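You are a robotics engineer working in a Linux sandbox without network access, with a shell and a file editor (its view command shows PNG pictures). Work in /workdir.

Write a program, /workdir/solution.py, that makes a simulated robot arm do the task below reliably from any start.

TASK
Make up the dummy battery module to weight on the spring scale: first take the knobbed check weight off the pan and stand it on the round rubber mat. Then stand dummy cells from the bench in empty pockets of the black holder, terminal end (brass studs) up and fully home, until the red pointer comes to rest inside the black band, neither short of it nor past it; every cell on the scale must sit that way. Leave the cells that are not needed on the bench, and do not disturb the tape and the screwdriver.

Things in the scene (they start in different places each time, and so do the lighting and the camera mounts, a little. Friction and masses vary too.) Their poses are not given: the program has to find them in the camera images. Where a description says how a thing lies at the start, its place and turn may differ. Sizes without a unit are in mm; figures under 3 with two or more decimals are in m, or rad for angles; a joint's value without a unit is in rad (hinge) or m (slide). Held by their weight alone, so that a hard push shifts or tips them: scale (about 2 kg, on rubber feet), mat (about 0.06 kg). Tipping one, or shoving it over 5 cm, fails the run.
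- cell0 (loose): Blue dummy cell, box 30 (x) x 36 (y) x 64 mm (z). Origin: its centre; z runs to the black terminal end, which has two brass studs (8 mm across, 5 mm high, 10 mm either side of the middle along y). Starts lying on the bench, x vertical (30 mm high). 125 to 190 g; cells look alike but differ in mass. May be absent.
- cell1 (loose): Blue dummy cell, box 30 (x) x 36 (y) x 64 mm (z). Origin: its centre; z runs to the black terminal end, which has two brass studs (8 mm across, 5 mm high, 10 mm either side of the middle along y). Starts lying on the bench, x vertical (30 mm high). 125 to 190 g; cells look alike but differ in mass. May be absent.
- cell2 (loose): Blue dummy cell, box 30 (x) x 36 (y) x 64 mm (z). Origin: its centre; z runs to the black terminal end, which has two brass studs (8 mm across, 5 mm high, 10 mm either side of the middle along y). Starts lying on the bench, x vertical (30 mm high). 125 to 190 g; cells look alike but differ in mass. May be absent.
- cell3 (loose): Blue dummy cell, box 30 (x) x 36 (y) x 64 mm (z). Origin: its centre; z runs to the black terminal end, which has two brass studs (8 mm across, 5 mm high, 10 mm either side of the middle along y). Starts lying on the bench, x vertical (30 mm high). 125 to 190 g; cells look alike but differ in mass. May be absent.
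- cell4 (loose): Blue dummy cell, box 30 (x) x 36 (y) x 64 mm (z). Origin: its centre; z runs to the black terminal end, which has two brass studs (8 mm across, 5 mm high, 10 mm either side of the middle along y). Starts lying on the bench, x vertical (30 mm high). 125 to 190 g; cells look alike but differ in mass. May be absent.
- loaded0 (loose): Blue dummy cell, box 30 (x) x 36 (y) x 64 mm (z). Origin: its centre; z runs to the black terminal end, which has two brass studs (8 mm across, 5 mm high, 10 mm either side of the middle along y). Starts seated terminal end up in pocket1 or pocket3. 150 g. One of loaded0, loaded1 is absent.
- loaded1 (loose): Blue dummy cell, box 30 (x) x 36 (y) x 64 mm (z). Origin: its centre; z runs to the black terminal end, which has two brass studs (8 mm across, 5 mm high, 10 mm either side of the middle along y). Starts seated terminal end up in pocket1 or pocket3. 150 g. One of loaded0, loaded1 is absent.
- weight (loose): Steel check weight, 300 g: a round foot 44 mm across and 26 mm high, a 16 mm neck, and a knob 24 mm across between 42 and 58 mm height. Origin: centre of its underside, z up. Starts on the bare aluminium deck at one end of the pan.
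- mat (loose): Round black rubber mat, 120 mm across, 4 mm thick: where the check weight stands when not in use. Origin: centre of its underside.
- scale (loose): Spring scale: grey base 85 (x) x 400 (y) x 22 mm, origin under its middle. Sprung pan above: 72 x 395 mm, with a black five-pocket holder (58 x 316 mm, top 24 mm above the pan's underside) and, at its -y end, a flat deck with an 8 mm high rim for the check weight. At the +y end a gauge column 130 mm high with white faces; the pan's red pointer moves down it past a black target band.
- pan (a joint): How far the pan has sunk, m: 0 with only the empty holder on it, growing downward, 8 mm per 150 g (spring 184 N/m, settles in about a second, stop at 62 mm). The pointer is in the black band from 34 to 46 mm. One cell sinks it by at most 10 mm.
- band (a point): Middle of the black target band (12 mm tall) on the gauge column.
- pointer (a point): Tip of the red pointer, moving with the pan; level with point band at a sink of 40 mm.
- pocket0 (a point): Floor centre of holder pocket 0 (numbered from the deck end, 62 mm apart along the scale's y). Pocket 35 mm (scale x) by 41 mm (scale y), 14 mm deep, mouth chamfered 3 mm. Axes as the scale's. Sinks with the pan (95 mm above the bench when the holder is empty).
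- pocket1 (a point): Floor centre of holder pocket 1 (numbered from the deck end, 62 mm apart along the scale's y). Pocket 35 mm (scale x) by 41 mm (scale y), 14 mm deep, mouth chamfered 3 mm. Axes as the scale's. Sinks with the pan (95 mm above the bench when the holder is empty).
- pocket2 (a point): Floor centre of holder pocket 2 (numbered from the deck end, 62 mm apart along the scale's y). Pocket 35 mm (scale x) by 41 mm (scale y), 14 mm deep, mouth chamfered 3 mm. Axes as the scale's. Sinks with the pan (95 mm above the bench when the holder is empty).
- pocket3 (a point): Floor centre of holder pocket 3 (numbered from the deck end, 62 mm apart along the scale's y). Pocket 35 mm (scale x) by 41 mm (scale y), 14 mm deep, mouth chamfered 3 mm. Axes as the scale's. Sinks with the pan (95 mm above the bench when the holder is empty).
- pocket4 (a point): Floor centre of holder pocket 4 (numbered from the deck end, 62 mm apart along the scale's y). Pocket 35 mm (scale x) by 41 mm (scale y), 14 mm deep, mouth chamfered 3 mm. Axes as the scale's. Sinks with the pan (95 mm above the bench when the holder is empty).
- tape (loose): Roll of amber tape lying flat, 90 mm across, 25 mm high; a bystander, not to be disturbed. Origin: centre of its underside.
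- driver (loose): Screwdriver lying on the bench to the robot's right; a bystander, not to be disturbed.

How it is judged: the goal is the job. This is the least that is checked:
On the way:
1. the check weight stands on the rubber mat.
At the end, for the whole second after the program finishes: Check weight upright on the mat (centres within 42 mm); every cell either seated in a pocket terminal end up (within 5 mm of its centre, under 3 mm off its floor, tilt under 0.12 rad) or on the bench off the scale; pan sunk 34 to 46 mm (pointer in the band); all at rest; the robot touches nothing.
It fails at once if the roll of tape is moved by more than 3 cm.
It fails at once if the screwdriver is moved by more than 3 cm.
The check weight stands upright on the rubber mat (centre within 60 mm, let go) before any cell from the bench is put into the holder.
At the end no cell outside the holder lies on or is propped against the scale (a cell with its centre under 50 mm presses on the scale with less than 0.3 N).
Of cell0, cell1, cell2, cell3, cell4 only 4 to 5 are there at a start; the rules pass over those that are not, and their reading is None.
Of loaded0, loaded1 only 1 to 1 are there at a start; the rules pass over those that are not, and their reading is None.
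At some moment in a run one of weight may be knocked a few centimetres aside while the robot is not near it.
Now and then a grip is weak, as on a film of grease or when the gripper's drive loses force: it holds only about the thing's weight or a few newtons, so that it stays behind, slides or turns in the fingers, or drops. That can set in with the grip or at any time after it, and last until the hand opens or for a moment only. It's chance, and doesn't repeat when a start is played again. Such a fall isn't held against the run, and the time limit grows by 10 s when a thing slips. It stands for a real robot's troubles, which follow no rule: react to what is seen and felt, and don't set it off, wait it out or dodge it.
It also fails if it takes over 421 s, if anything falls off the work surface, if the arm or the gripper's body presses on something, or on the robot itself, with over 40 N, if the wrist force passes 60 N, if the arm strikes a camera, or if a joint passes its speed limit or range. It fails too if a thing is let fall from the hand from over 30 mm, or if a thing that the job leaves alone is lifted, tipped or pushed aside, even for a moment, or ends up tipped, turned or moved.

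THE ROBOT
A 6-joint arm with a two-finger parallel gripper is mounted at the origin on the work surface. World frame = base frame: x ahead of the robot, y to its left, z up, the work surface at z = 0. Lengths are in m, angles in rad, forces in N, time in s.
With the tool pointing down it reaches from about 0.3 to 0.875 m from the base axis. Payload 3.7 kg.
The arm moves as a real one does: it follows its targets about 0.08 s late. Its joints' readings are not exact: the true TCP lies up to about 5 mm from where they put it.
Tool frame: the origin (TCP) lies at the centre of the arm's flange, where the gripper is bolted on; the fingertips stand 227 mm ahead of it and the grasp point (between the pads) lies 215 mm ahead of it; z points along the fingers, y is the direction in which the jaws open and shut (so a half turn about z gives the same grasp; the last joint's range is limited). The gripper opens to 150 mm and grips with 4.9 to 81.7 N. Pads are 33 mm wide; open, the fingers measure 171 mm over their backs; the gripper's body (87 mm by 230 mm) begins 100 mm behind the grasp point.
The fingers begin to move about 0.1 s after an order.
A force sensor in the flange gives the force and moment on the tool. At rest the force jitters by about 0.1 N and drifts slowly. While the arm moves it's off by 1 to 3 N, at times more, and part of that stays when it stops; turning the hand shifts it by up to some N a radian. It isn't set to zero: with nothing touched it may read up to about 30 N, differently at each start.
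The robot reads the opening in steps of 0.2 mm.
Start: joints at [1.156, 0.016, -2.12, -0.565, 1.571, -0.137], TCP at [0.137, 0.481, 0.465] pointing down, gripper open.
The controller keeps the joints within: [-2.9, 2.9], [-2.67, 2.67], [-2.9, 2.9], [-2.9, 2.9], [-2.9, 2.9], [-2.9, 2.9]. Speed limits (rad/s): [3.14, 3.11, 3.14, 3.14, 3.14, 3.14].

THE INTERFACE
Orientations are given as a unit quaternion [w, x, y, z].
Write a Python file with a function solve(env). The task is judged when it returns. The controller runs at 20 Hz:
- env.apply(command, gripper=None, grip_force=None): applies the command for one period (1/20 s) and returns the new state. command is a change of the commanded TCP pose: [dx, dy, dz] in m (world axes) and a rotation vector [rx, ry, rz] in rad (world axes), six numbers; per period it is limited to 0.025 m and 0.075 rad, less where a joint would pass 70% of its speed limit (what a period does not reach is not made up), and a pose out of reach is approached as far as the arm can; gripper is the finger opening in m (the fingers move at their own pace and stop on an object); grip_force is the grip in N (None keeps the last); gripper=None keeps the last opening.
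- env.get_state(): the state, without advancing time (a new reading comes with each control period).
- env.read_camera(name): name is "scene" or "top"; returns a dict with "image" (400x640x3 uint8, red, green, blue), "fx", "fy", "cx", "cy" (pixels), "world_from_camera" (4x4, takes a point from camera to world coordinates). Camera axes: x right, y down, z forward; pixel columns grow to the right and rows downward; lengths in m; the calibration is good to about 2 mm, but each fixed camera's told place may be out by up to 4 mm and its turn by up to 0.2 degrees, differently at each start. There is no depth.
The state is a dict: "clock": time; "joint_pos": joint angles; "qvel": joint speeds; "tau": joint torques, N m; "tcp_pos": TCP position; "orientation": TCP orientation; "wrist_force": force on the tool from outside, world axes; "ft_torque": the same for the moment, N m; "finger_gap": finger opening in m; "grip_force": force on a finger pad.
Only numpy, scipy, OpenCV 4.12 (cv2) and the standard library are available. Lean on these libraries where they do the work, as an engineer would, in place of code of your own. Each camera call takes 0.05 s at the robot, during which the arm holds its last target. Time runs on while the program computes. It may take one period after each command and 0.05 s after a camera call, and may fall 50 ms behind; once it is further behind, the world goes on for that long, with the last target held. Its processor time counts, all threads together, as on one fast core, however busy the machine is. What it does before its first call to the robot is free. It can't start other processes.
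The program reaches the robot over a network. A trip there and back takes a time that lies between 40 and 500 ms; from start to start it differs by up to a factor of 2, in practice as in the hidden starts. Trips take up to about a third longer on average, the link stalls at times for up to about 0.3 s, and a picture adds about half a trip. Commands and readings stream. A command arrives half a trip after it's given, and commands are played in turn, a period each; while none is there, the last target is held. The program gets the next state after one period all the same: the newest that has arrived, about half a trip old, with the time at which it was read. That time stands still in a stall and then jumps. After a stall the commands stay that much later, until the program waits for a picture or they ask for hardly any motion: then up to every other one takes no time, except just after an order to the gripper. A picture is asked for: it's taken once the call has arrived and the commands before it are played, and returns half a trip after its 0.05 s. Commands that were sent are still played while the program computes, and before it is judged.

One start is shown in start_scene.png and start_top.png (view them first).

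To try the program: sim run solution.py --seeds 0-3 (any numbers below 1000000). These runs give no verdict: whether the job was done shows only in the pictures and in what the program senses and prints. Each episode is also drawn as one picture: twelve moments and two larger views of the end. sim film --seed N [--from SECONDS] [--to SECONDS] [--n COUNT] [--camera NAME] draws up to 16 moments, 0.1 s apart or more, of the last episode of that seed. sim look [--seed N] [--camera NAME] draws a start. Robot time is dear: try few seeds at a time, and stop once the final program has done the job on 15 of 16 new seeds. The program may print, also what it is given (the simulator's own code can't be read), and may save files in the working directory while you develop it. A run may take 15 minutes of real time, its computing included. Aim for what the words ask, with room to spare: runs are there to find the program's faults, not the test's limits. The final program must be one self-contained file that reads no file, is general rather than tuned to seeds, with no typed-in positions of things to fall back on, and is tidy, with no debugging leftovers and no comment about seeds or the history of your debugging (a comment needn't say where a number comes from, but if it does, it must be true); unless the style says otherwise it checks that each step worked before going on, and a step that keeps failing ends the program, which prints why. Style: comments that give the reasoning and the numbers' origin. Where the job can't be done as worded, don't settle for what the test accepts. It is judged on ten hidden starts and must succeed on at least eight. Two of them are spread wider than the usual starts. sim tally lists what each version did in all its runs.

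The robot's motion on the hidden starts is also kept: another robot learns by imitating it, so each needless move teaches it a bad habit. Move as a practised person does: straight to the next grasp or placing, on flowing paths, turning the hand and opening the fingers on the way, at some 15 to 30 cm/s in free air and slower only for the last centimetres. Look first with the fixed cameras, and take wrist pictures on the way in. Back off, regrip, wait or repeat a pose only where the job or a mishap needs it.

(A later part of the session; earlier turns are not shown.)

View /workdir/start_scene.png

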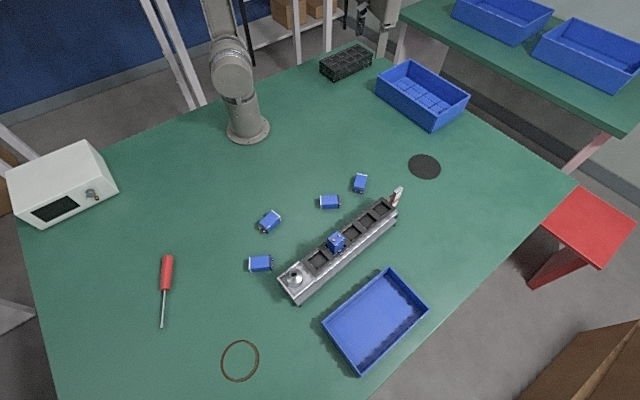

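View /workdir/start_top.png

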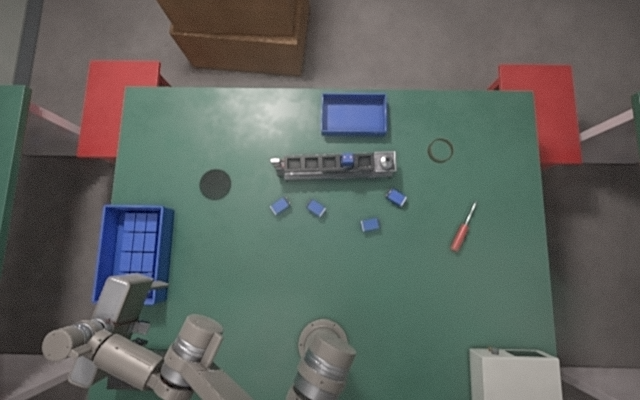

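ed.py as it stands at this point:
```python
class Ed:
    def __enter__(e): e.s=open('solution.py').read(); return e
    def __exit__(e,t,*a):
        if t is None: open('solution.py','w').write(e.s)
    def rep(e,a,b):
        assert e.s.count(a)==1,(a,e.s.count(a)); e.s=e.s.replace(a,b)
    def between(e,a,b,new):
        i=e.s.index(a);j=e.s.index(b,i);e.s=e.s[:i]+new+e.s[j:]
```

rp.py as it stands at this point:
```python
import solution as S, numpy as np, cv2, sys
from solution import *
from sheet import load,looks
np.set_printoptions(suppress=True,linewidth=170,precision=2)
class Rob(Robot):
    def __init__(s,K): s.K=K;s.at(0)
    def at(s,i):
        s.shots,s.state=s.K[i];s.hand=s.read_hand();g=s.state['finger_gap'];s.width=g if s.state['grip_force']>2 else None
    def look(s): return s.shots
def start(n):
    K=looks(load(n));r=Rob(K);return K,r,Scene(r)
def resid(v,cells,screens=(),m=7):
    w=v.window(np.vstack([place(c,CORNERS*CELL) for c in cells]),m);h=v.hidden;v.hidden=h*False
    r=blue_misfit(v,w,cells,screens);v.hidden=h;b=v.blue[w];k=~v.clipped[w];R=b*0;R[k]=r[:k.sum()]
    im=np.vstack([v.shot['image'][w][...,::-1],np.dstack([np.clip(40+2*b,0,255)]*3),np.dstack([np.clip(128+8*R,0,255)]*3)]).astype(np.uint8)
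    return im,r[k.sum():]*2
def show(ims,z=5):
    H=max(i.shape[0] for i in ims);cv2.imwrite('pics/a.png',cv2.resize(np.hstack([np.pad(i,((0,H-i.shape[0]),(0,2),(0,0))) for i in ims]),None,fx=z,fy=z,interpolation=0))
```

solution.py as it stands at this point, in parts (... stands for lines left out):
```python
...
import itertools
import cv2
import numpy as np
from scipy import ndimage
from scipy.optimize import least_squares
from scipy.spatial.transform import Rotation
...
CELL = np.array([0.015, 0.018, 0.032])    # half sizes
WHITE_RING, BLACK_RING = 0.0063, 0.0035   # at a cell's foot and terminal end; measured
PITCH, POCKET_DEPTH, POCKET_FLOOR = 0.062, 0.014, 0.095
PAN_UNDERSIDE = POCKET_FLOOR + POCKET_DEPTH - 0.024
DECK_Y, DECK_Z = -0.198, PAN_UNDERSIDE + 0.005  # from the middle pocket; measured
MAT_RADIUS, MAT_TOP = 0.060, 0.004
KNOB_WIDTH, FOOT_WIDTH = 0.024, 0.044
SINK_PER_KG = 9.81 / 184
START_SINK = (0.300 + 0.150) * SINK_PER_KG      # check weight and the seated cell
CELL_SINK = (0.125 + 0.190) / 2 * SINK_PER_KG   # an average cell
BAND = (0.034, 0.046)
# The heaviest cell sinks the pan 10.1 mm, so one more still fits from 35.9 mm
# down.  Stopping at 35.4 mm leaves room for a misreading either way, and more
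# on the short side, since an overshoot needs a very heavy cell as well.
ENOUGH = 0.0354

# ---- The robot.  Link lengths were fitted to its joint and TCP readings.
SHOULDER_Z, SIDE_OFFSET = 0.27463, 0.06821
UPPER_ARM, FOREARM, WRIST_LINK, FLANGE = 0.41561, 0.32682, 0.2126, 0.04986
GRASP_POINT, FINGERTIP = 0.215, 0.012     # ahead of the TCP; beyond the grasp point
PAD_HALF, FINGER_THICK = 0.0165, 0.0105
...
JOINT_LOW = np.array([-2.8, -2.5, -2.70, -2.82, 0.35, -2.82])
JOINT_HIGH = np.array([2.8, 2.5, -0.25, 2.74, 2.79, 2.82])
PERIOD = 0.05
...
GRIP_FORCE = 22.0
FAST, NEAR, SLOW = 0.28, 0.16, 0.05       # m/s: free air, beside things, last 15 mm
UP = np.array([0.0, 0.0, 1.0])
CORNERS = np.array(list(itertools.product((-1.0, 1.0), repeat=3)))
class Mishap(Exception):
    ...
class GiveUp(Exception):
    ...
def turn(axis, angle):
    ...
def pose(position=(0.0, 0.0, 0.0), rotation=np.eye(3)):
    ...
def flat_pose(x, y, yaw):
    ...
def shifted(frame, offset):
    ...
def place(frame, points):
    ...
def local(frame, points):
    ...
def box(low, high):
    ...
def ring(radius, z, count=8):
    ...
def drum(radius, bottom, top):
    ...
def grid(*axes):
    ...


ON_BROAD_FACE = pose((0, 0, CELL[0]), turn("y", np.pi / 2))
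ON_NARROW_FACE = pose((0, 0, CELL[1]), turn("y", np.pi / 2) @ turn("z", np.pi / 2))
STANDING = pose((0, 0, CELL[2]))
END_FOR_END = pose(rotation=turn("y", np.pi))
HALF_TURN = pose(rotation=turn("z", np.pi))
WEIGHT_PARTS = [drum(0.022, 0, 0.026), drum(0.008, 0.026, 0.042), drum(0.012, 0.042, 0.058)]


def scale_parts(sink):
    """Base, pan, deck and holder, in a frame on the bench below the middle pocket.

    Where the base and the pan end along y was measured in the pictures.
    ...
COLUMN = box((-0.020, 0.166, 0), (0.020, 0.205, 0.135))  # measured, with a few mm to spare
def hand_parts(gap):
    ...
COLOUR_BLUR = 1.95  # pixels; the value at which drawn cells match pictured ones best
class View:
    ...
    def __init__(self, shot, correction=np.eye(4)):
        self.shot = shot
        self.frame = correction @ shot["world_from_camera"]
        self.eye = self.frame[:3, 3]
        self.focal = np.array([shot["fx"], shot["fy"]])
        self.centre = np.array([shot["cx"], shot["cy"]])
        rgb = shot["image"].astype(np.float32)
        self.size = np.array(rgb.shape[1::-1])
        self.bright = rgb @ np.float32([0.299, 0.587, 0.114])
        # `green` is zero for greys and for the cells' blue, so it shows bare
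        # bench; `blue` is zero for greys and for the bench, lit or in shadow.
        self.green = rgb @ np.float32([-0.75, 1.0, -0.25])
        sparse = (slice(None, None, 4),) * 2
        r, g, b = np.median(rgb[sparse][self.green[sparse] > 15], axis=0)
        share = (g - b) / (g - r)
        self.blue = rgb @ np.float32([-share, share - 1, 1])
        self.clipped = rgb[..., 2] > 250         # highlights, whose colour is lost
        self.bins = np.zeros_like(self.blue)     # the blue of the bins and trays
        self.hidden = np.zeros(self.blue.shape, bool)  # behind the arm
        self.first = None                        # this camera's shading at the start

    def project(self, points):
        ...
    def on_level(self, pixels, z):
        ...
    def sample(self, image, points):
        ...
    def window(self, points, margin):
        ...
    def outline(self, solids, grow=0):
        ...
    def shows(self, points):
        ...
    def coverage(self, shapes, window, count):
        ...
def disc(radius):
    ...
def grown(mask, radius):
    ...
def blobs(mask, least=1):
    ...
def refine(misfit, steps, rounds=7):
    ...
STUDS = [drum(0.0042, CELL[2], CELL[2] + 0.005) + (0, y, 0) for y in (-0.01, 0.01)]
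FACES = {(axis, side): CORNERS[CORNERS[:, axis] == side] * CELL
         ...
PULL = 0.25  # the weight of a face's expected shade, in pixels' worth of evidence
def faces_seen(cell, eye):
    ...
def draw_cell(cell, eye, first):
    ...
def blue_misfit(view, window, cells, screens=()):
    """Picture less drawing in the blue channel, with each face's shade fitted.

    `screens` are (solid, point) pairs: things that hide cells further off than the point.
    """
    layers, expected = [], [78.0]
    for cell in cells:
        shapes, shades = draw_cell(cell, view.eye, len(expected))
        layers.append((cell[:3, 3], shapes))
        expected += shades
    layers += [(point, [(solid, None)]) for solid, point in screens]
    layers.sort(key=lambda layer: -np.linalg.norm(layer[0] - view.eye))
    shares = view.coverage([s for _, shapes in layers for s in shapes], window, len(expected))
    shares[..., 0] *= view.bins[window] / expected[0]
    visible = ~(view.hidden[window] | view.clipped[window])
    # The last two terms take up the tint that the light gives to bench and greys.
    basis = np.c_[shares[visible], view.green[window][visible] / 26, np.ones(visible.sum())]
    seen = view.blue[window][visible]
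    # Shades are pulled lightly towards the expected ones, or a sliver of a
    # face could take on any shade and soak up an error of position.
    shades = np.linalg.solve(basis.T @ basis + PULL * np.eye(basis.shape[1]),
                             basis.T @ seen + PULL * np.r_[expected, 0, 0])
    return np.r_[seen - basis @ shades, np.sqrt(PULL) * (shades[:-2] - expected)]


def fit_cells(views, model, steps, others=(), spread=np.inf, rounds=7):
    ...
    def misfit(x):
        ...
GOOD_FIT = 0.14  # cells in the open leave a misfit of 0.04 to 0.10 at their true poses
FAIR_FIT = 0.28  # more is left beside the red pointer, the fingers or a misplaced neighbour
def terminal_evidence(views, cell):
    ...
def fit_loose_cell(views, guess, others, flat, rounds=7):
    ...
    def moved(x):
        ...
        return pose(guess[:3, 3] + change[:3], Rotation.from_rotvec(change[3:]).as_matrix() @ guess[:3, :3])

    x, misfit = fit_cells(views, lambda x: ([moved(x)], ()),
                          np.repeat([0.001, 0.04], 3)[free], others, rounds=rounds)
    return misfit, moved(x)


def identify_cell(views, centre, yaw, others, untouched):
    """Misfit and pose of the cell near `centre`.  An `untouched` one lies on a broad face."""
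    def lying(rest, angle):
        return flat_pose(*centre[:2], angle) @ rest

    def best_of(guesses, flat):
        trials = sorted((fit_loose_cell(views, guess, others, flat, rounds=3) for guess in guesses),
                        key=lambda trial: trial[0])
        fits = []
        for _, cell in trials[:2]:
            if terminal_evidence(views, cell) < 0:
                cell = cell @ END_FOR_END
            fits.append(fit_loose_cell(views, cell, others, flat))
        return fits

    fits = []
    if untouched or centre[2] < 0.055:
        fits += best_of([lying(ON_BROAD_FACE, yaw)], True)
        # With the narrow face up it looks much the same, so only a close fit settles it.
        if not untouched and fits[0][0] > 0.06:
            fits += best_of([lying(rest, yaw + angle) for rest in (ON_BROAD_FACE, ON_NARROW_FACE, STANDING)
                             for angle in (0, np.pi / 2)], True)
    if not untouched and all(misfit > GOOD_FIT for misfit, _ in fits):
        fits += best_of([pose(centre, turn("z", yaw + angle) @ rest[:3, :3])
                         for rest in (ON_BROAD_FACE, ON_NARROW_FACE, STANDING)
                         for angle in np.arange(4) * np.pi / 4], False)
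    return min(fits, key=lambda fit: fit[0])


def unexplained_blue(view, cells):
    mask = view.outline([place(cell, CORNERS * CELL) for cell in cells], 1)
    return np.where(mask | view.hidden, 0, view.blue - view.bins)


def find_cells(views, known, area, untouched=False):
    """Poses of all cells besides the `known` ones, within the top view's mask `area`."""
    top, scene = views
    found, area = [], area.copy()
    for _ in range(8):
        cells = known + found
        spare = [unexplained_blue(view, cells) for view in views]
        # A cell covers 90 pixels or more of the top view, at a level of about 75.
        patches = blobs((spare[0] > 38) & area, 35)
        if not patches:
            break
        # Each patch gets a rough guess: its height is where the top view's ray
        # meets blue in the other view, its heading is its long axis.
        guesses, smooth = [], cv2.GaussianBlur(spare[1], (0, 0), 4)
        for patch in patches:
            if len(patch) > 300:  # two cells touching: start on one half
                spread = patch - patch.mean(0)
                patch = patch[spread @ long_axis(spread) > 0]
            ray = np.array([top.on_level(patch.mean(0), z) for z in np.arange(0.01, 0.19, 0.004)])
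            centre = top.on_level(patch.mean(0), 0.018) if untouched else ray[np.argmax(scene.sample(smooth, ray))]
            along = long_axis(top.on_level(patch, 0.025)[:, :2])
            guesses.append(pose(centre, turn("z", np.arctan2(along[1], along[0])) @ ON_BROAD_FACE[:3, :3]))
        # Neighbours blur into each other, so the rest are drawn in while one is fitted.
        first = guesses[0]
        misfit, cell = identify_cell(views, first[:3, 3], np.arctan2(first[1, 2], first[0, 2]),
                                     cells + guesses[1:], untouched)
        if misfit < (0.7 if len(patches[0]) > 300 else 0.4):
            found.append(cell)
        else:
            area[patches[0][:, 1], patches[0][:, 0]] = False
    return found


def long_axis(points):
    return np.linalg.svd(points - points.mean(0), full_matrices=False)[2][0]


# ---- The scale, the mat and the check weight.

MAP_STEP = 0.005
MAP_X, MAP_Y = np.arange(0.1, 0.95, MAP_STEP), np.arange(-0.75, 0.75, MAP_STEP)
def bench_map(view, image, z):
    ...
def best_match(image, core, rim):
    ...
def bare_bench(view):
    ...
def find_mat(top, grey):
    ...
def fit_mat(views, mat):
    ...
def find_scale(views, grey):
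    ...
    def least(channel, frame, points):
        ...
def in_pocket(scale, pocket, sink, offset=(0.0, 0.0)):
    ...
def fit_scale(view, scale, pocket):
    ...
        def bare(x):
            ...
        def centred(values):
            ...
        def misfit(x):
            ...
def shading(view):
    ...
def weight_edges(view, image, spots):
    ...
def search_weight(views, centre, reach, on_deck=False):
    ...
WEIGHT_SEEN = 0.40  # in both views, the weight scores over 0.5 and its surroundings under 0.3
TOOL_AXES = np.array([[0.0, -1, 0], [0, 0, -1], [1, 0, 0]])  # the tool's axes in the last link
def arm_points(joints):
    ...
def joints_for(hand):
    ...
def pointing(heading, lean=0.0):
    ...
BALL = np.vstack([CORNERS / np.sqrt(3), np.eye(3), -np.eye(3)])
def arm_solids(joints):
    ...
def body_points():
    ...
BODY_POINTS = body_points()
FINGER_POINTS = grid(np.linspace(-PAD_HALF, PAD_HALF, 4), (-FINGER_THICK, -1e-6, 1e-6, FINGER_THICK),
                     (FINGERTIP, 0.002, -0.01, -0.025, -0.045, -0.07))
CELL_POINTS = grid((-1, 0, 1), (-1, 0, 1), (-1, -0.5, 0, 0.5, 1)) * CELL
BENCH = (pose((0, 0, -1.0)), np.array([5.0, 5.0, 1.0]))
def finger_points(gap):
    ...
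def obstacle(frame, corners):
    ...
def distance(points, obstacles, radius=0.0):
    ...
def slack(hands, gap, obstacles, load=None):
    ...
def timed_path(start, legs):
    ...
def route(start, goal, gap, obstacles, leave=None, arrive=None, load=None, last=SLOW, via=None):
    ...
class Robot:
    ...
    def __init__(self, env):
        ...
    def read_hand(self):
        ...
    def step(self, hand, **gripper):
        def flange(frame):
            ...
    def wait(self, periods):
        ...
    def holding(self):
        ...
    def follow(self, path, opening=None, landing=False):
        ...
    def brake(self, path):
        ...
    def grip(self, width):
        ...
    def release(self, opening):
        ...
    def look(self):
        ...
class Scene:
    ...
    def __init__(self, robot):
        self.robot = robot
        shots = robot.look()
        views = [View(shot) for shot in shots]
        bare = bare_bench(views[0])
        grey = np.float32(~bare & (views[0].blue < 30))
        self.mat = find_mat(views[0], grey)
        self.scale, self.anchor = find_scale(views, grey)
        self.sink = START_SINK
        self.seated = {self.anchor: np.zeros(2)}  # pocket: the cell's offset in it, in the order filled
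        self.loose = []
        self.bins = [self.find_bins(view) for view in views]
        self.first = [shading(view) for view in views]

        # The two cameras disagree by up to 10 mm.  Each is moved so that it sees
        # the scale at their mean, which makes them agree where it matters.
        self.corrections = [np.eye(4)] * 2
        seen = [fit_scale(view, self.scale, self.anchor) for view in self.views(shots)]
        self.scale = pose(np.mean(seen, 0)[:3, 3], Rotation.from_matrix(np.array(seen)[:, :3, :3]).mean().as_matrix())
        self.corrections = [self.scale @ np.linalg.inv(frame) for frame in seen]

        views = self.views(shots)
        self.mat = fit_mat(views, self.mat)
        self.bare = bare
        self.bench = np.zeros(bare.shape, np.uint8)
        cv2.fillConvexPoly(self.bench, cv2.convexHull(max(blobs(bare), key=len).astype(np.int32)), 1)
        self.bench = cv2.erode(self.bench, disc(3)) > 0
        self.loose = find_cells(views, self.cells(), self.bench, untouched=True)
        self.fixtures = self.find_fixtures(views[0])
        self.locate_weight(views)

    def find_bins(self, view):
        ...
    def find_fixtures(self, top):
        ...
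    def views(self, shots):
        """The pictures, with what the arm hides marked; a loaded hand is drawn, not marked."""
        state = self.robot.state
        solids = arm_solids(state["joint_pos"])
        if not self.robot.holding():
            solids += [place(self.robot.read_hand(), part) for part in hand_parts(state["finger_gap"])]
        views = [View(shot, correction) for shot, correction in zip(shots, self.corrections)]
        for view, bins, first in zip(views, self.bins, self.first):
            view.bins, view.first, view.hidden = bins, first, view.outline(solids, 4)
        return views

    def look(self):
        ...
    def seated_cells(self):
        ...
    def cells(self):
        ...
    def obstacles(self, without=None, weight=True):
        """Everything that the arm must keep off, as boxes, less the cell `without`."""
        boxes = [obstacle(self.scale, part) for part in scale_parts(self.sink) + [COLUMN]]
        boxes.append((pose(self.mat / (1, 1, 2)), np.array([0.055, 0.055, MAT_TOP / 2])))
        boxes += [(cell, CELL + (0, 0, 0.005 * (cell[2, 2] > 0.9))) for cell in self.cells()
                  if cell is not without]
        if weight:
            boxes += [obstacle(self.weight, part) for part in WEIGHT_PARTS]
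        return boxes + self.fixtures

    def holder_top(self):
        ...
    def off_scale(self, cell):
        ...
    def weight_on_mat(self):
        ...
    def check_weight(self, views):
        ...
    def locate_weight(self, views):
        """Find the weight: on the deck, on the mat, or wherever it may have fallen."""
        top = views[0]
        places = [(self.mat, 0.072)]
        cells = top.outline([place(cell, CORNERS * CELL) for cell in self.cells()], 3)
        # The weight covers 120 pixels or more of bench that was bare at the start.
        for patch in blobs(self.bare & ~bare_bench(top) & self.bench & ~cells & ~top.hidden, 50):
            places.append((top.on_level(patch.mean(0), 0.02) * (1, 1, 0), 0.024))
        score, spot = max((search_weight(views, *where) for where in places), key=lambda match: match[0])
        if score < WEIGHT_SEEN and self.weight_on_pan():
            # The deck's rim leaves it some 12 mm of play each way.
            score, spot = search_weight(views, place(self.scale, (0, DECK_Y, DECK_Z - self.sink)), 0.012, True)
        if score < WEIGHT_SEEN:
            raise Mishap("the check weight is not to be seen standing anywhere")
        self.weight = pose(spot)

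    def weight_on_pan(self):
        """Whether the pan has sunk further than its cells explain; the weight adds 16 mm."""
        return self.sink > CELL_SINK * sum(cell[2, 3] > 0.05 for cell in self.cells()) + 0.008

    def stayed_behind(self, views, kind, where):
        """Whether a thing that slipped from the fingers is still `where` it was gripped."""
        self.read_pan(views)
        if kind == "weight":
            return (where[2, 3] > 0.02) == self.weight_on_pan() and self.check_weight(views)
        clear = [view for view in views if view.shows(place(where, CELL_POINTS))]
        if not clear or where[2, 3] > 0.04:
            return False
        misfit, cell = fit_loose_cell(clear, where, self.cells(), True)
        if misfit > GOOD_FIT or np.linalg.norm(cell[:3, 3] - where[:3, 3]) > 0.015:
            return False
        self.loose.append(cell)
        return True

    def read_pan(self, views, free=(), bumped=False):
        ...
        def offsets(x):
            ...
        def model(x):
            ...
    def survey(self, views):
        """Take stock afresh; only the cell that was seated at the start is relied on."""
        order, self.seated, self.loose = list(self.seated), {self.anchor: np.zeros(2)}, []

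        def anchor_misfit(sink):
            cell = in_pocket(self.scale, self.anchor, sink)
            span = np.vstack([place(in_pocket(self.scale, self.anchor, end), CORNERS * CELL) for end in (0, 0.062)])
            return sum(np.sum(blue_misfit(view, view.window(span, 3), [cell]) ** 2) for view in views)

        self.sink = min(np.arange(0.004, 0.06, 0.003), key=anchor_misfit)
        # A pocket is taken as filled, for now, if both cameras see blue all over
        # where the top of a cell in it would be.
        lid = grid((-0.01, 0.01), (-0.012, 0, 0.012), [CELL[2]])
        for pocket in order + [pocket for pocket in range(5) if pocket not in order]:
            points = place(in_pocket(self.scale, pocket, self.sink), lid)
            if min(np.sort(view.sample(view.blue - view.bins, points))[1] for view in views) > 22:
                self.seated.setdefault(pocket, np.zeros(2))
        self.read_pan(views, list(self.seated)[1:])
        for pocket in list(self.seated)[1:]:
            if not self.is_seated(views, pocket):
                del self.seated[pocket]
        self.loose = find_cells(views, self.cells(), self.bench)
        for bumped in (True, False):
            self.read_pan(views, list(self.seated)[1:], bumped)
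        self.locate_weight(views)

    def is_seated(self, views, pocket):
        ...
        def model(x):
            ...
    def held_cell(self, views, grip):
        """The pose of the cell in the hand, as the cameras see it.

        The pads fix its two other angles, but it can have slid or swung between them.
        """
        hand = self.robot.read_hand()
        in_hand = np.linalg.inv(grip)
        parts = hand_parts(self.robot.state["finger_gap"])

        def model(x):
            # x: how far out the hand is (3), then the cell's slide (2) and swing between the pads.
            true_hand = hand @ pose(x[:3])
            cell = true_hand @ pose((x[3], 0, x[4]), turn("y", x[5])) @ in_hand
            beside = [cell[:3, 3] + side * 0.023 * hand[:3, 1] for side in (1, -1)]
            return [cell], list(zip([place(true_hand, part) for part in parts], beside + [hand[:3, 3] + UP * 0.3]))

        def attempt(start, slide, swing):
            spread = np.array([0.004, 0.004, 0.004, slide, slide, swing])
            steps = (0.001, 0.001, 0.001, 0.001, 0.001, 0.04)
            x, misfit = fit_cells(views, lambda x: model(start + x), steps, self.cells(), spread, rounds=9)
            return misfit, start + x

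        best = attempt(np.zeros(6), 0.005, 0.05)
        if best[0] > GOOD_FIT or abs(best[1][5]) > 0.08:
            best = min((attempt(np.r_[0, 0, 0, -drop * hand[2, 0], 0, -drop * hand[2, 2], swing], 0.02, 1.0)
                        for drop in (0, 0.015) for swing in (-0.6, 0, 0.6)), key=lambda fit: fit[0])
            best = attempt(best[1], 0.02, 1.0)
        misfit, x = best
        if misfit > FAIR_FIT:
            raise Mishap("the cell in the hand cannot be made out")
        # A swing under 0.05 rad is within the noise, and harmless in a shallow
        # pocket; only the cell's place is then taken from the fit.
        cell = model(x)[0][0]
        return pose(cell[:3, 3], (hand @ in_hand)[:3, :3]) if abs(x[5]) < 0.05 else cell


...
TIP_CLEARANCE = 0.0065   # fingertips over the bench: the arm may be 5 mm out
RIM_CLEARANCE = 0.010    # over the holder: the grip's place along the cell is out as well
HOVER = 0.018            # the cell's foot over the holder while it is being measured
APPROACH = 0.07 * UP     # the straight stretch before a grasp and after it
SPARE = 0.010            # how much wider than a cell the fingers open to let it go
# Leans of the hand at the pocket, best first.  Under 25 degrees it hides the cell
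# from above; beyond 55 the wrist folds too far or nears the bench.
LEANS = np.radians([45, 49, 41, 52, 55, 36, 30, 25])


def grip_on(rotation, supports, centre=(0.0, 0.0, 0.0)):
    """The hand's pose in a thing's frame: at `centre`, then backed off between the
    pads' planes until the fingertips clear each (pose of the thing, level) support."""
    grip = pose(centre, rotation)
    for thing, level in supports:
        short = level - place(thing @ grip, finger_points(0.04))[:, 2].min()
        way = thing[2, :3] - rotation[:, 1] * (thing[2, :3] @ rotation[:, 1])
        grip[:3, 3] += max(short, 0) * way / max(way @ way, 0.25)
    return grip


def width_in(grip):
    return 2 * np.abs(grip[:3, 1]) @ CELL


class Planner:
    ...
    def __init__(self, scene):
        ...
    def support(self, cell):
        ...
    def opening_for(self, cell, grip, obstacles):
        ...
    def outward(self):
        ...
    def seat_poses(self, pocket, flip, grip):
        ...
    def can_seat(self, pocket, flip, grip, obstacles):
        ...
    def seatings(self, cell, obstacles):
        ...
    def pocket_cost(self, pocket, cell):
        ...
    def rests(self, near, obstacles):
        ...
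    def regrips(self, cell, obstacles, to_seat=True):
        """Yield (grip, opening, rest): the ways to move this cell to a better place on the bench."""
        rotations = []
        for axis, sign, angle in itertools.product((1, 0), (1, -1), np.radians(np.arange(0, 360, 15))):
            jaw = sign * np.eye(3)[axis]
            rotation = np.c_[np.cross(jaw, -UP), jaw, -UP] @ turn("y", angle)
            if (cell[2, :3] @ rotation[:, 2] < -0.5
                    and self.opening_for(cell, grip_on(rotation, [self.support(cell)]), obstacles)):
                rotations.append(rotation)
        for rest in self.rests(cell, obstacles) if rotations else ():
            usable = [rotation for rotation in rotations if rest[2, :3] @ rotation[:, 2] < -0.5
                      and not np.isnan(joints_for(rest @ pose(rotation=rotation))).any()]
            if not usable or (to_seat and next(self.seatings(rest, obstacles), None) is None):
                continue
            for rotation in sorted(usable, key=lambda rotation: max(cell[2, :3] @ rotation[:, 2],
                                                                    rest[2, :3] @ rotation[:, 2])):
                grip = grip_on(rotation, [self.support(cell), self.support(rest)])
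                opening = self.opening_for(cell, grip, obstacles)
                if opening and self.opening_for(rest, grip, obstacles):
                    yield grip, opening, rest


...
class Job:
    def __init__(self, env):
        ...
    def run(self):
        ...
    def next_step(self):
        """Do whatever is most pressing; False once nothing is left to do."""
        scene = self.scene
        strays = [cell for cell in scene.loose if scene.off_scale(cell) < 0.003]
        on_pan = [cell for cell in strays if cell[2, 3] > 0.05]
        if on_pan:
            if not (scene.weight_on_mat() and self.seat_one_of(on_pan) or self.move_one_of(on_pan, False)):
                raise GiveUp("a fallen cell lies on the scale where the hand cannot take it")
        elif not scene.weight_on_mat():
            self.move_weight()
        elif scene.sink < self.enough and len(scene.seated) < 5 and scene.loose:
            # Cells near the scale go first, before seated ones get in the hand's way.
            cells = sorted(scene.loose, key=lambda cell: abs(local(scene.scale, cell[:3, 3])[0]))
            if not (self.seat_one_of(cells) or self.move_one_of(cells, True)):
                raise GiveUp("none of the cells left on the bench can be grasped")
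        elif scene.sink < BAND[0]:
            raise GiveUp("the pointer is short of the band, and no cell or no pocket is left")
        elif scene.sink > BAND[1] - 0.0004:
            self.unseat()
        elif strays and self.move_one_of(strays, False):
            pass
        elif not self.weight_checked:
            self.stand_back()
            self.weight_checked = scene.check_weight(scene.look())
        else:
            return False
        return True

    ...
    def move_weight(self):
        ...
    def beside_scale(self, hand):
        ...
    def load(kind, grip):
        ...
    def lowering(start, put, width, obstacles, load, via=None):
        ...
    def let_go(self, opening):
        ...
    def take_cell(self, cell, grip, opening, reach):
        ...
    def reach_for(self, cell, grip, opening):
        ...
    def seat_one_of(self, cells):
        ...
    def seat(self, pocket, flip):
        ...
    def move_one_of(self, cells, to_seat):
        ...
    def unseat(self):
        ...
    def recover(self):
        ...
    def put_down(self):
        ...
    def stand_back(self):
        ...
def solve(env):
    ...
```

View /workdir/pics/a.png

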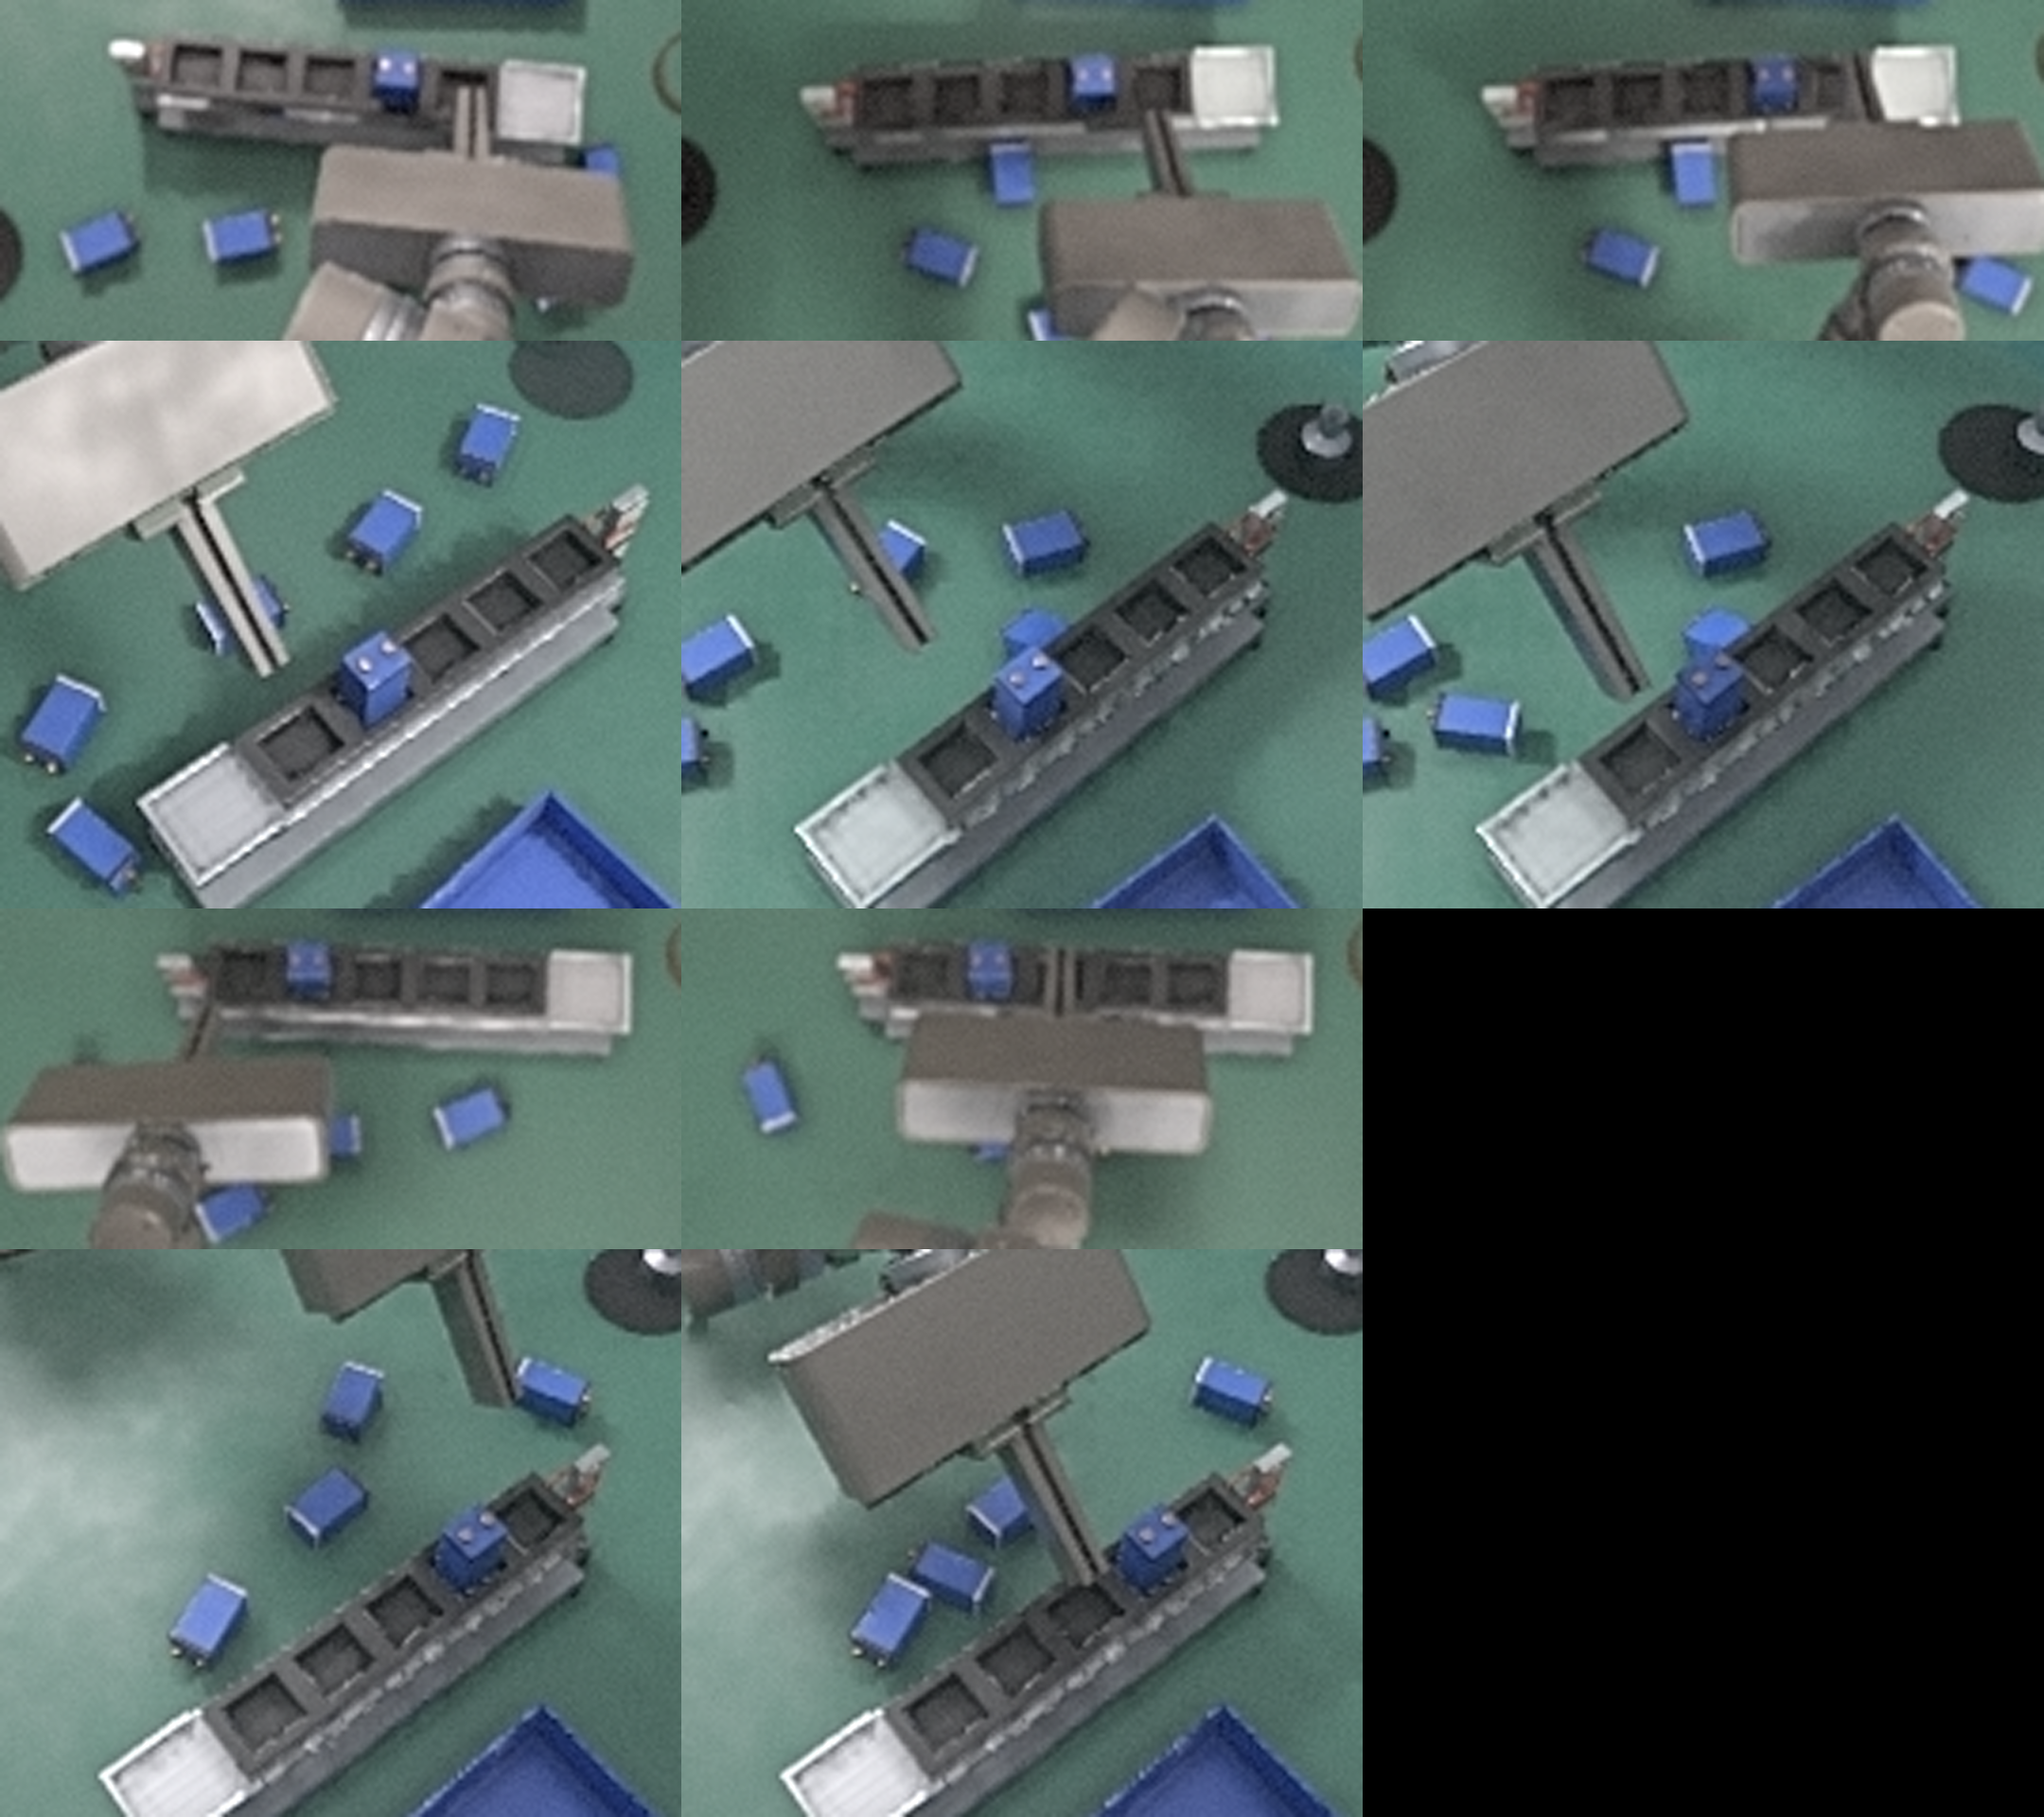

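```bash
cd /workdir; python3 - <<'E'
from ed import Ed
with Ed() as e:
    e.rep("np.r_[0, 0, 0, -drop * hand[2, 0], 0, -drop * hand[2, 2], swing]","np.r_[0, 0, 0, -drop * hand[2, 0], -drop * hand[2, 2], swing]")
    e.rep("        self.first = None ","        self.pan = []                            # solids that hide cells on the bench\n        self.first = None ")
    e.rep("""    layers.sort(key=lambda layer: -np.linalg.norm(layer[0] - view.eye))
    shares = view.coverage([s for _, shapes in layers for s in shapes], window, len(expected))
""","""    layers.sort(key=lambda layer: -np.linalg.norm(layer[0] - view.eye))
    below = [shape for point, shapes in layers if point[2] < ON_BENCH for shape in shapes]
    above = [shape for point, shapes in layers if point[2] >= ON_BENCH for shape in shapes]
    pan = [(solid, None) for solid in view.pan] if below else []
    shares = view.coverage(below + pan + above, window, len(expected))
""")
    e.rep("BAND = (0.034","ON_BENCH = 0.045  # a cell's centre is lower than this on the bench, and higher on the pan\nBAND = (0.034")
    e.s=e.s.replace("cell[2, 3] > 0.05","cell[2, 3] > ON_BENCH").replace("where[2, 3] > 0.04","where[2, 3] > ON_BENCH")
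    e.rep("            view.bins, view.first, view.hidden = bins, first, view.outline(solids, 4)\n","""            view.bins, view.first, view.hidden = bins, first, view.outline(solids, 4)
            view.pan = [place(self.scale, part) for part in scale_parts(self.sink)[1:]]
""")
    e.between("def identify_cell","def unexplained_blue",'''def lying_guess(top, patch, z):
    """A cell on its broad face, over the top view's `patch` and along its long axis."""
    along = long_axis(top.on_level(patch, z)[:, :2])
    return pose(top.on_level(patch.mean(0), z), turn("z", np.arctan2(along[1], along[0])) @ ON_BROAD_FACE[:3, :3])


def identify_cell(views, patch, others, untouched):
    """Misfit and pose of the cell seen at `patch`.  An `untouched` one lies on a broad face."""
    top = views[0]

    def attitudes(z, angles):
        guess = lying_guess(top, patch, z)
        heading = np.arctan2(guess[1, 2], guess[0, 2])
        return [pose((*guess[:2, 3], z - 0.018), turn("z", heading + angle)) @ rest
                for rest in (ON_BROAD_FACE, ON_NARROW_FACE, STANDING) for angle in angles]

    def best_of(guesses, flat):
        trials = sorted((fit_loose_cell(views, guess, others, flat, rounds=3) for guess in guesses),
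                        key=lambda trial: trial[0])
        fits = []
        for _, cell in trials[:2]:
            if terminal_evidence(views, cell) < 0:
                cell = cell @ END_FOR_END
            fits.append(fit_loose_cell(views, cell, others, flat))
        return fits

    flat = attitudes(0.018, (0, np.pi / 2))
    fits = best_of(flat[:1], True)
    # With the narrow face up it looks much the same, so only a close fit settles it.
    if not untouched and fits[0][0] > 0.05:
        fits += best_of(flat[1:], True)
    if not untouched and min(misfit for misfit, _ in fits) > GOOD_FIT:
        # It is propped up on the bench or, if it shows over the pan, may lie on that.
        # Three more unknowns always fit a little better, hence the handicap.
        levels = [0.024]
        if top.outline(top.pan, 3)[patch[:, 1], patch[:, 0]].mean() > 0.5:
            levels.append(top.pan[-1][:, 2].max() + 0.016)
        for z in levels:
            fits += [(1.3 * misfit, cell) for misfit, cell in best_of(attitudes(z, np.arange(4) * np.pi / 4), False)
                     if abs(cell[2, 3] - z) < 0.035]
    return min(fits, key=lambda fit: fit[0])


''')
    e.between("def find_cells","def long_axis",'''def find_cells(views, known, area, untouched=False):
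    """Poses of all cells besides the `known` ones, within the top view's mask `area`."""
    top = views[0]
    found, area = [], area.copy()
    for _ in range(8):
        spare = ~(top.outline([place(cell, CORNERS * CELL) for cell in known + found], 1) | top.hidden)
        # A cell in the open covers 90 to 230 pixels of the top view, at a level of about 75.
        patches = []
        for patch in blobs((top.blue - top.bins > 38) & spare & area, 35):
            if len(patch) > 270:  # two cells touching
                side = (patch - patch.mean(0)) @ long_axis(patch) > 0
                patches += [patch[side], patch[~side]]
            else:
                patches.append(patch)
        if not patches:
            break
        # Neighbours blur into each other, so the rest are drawn in, roughly, while one is fitted.
        patch, *rest = patches
        misfit, cell = identify_cell(views, patch, known + found + [lying_guess(top, other, 0.015) for other in rest],
                                     untouched)
        if misfit < 0.4:
            found.append(cell)
        else:
            area[patch[:, 1], patch[:, 0]] = False
    return found


def lies_flat(cell):
    return np.abs(cell[2, :3]).max() > 0.99 and place(cell, CORNERS * CELL)[:, 2].min() < 0.004


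''')
    e.between("def unexplained_blue","def find_cells","")
    e.rep("""        self.loose = find_cells(views, self.cells(), self.bench, untouched=True)
        self.fixtures = self.find_fixtures(views[0])
""","""        # Where fallen things are looked for: not in the bins, nor where the first picture showed only the arm.
        self.area = self.bench & ~views[0].hidden & ~grown(views[0].bins > 25, 2)
        self.loose = find_cells(views, self.cells(), self.area, untouched=True)
        self.area |= views[0].outline([place(self.scale, COLUMN)] + views[0].pan, 6)
        self.fixtures = self.find_fixtures(views[0])
""")
    e.rep("self.loose = find_cells(views, self.cells(), self.bench)","self.loose = find_cells(views, self.cells(), self.area)")
    e.rep("~bare_bench(top) & self.bench & ~cells","~bare_bench(top) & self.area & ~cells")
    e.rep("""        self.read_pan(views, list(self.seated)[1:])
        for pocket in list""","""        self.read_pan(views, list(self.seated)[1:])
        views = self.views([view.shot for view in views])  # with the pan at its new height
        for pocket in list""")
    e.rep("""        boxes += [(cell, CELL + (0, 0, 0.005 * (cell[2, 2] > 0.9))) for cell in self.cells()
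                  if cell is not without]""","""        boxes += [obstacle(cell, WITH_STUDS) for cell in self.cells() if cell is not without]""")
    e.rep("WEIGHT_PARTS = [","WITH_STUDS = box(-CELL, CELL + (0, 0, 0.005))\nWEIGHT_PARTS = [")
    e.rep("    return 2 * np.abs(grip[:3, 1]) @ CELL","    return np.ptp(WITH_STUDS, axis=0)[np.abs(grip[:3, 1]).argmax()]")
    e.rep("def grip_on(rotation, supports, centre=(0.0, 0.0, 0.0)):","def grip_on(rotation, supports):")
    e.rep('''"""The hand's pose in a thing's frame: at `centre`, then backed off between the
    pads' planes until the fingertips clear each (pose of the thing, level) support."""
    grip = pose(centre, rotation)''','''"""The hand's pose in a cell's frame: at its middle, then backed off between the
    pads' planes until the fingertips clear each (pose of the cell, level) support."""
    grip = pose(WITH_STUDS.mean(0), rotation)''')
    e.between("        rotations = []\n        for axis, sign","        for rest in self.rests(cell",'''        # End to end, on the studs, is the last resort: it serves for a cell that
        # lies so close along something that no finger fits beside it.
        for axes in ((1, 0), (2,)):
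            rotations = []
            for axis, sign, angle in itertools.product(axes, (1, -1), np.radians(np.arange(0, 360, 15))):
                jaw, ahead = sign * np.eye(3)[axis], np.eye(3)[axis - 1]
                rotation = np.c_[np.cross(jaw, ahead), jaw, ahead] @ turn("y", angle)
                if (cell[2, :3] @ rotation[:, 2] < -0.5
                        and self.opening_for(cell, grip_on(rotation, [self.support(cell)]), obstacles)):
                    rotations.append(rotation)
            if rotations:
                yield from self.moves(cell, rotations, obstacles, to_seat)

    def moves(self, cell, rotations, obstacles, to_seat):
        """Yield (grip, opening, rest) for the hand turned to the cell in one of these ways."""
''')
    e.rep("self.rests(cell, obstacles) if rotations else ():","self.rests(cell, obstacles):")
    e.rep("""        strays = [cell for cell in scene.loose if scene.off_scale(cell) < 0.003]
        on_pan = [cell for cell in strays if cell[2, 3] > ON_BENCH]""","""        on_pan = [cell for cell in scene.loose if cell[2, 3] > ON_BENCH and scene.off_scale(cell) < 0.003]
        propped = [cell for cell in scene.loose if scene.off_scale(cell) < 0.003 and not lies_flat(cell)]""")
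    e.rep("        elif strays and self.move_one_of(strays, False):\n            pass\n","""        elif propped:
            if not self.move_one_of(propped, False):
                raise GiveUp("a fallen cell leans on the scale where the hand cannot take it")
""")
    e.rep("""            if not (self.seat_one_of(cells) or self.move_one_of(cells, True)):""","""            # If one must be moved first and there are cells to spare, the most hemmed in are left.
            spare = max(len(cells) + len(scene.seated) - 5, 0)
            if not (self.seat_one_of(cells) or self.move_one_of(cells[spare:] + cells[:spare], True)):""")
E
cat > t17.py <<'E'
from rp import *
import time
oi=S.identify_cell
def ic(*a):
    t=time.time();m,c=oi(*a);print('     ',len(a[1]),round(m,3),c[:3,3],c[2,:3],round(time.time()-t,2));return m,c
for n,idx in ((8,[3]),(7,[3,5]),(9,[3,5,8])):
    K,r,sc=start(n);S.identify_cell=ic
    print(n,[(i,round(st['clock']),round(st['finger_gap']*1e3),round(st['joint_pos'][0],1)) for i,(s,st) in enumerate(K)])
    for i,(s,st) in enumerate(K):
        if i and abs(st['joint_pos'][0])>.9 and (n!=8 or i<4):
            r.at(i);t=time.time();sc.survey(sc.look());print(i,list(sc.seated),sc.sink,round(time.time()-t,1));pl=Planner(sc)
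            print('   plans',[(next(pl.seatings(c,sc.obstacles(without=c)),0)!=0,next(pl.regrips(c,sc.obstacles(without=c)),0)!=0) for c in sc.loose])
    S.identify_cell=oi
E
OMP_NUM_THREADS=1 python3 t17.py
```

```text
8 [(0, 1, 150, np.float64(1.2)), (1, 13, 48, np.float64(0.6)), (2, 22, 1, np.float64(-0.4)), (3, 26, 1, np.float64(-1.3)), (4, 37, 54, np.float64(-1.3)), (5, 48, 54, np.float64(-1.3)), (6, 58, 54, np.float64(-1.3))]
      139 0.047 [ 0.56 -0.25  0.02] [ 0.  1. -0.] 0.19
      159 0.036 [0.5  0.1  0.01] [ 1.  0. -0.] 0.04
      163 0.034 [0.49 0.24 0.01] [ 1.  0. -0.] 0.04
      158 0.041 [ 0.48 -0.04  0.01] [ 1.  0. -0.] 0.04
      159 0.038 [ 0.47 -0.21  0.01] [-1.  0.  0.] 0.03
3 [1] 0.008357238050091751 0.5
   plans [(False, True), (False, True), (False, True), (False, True), (True, True)]
7 [(0, 1, 150, np.float64(1.2)), (1, 14, 48, np.float64(0.5)), (2, 22, 1, np.float64(-0.5)), (3, 26, 1, np.float64(-1.3)), (4, 37, 1, np.float64(-0.4)), (5, 39, 1, np.float64(-0.4)), (6, 43, 1, np.float64(-1.3)), (7, 54, 36, np.float64(-0.4))]
      147 0.2 [0.56 0.01 0.01] [ 1.  0. -0.] 0.81
      148 0.049 [0.48 0.08 0.01] [ 1.  0. -0.] 0.05
      166 0.047 [ 0.47 -0.28  0.01] [ 1.  0. -0.] 0.05
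      142 0.044 [ 0.42 -0.04  0.01] [ 1.  0. -0.] 0.04
      131 0.119 [ 0.42 -0.21  0.01] [-1.  0.  0.] 0.18
3 [1] 0.006073727747032875 1.3
   plans [(False, False), (False, True), (False, True), (True, True), (True, True)]
      150 0.17 [0.57 0.01 0.03] [-0.81  0.13 -0.58] 0.91
      119 0.049 [ 0.51 -0.18  0.02] [-0.  1.  0.] 0.17
      148 0.048 [0.48 0.08 0.01] [ 1.  0. -0.] 0.04
      169 0.055 [ 0.47 -0.28  0.01] [ 1.  0. -0.] 0.21
      133 0.115 [ 0.42 -0.21  0.01] [-1.  0.  0.] 0.2
6 [1] 0.006075796524065025 1.7
   plans [(False, False), (False, True), (False, True), (False, True), (True, True)]
9 [(0, 1, 150, np.float64(1.2)), (1, 13, 48, np.float64(0.6)), (2, 20, 1, np.float64(0.1)), (3, 23, 1, np.float64(1.0)), (4, 32, 1, np.float64(-0.2)), (5, 33, 1, np.float64(-0.2)), (6, 37, 1, np.float64(-1.3)), (7, 53, 36, np.float64(-0.5)), (8, 56, 46, np.float64(-0.5)), (9, 63, 1, np.float64(-0.5)), (10, 67, 1, np.float64(-1.3)), (11, 85, 36, np.float64(-0.3))]
      112 0.053 [0.55 0.25 0.02] [ 0.  1. -0.] 0.15
      140 0.044 [ 0.54 -0.12  0.01] [-1.  0.  0.] 0.03
      151 0.044 [0.51 0.02 0.01] [ 1.  0. -0.] 0.07
      161 0.035 [0.44 0.11 0.01] [-1.  0.  0.] 0.03
3 [3] 0.007883297759956888 0.5
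   plans [(False, True), (False, True), (False, True), (True, True)]
      136 0.045 [0.55 0.25 0.02] [ 0.  1. -0.] 0.16
      123 0.077 [ 0.54 -0.06  0.02] [-0.  1.  0.] 0.28
      149 0.058 [ 0.54 -0.12  0.01] [ 1.  0. -0.] 0.22
      151 0.04 [0.51 0.02 0.01] [ 1.  0. -0.] 0.05
6 [3] 0.007799806375657368 0.9
   plans [(False, True), (False, False), (False, True), (False, True)]
      137 0.044 [0.55 0.25 0.02] [ 0.  1. -0.] 0.15
      118 0.073 [ 0.54 -0.06  0.02] [-0.  1.  0.] 0.2
      151 0.045 [0.51 0.02 0.01] [ 1.  0. -0.] 0.06
10 [3, 0] 0.016478221736656622 0.7
   plans [(False, True), (False, True), (False, True)]
```

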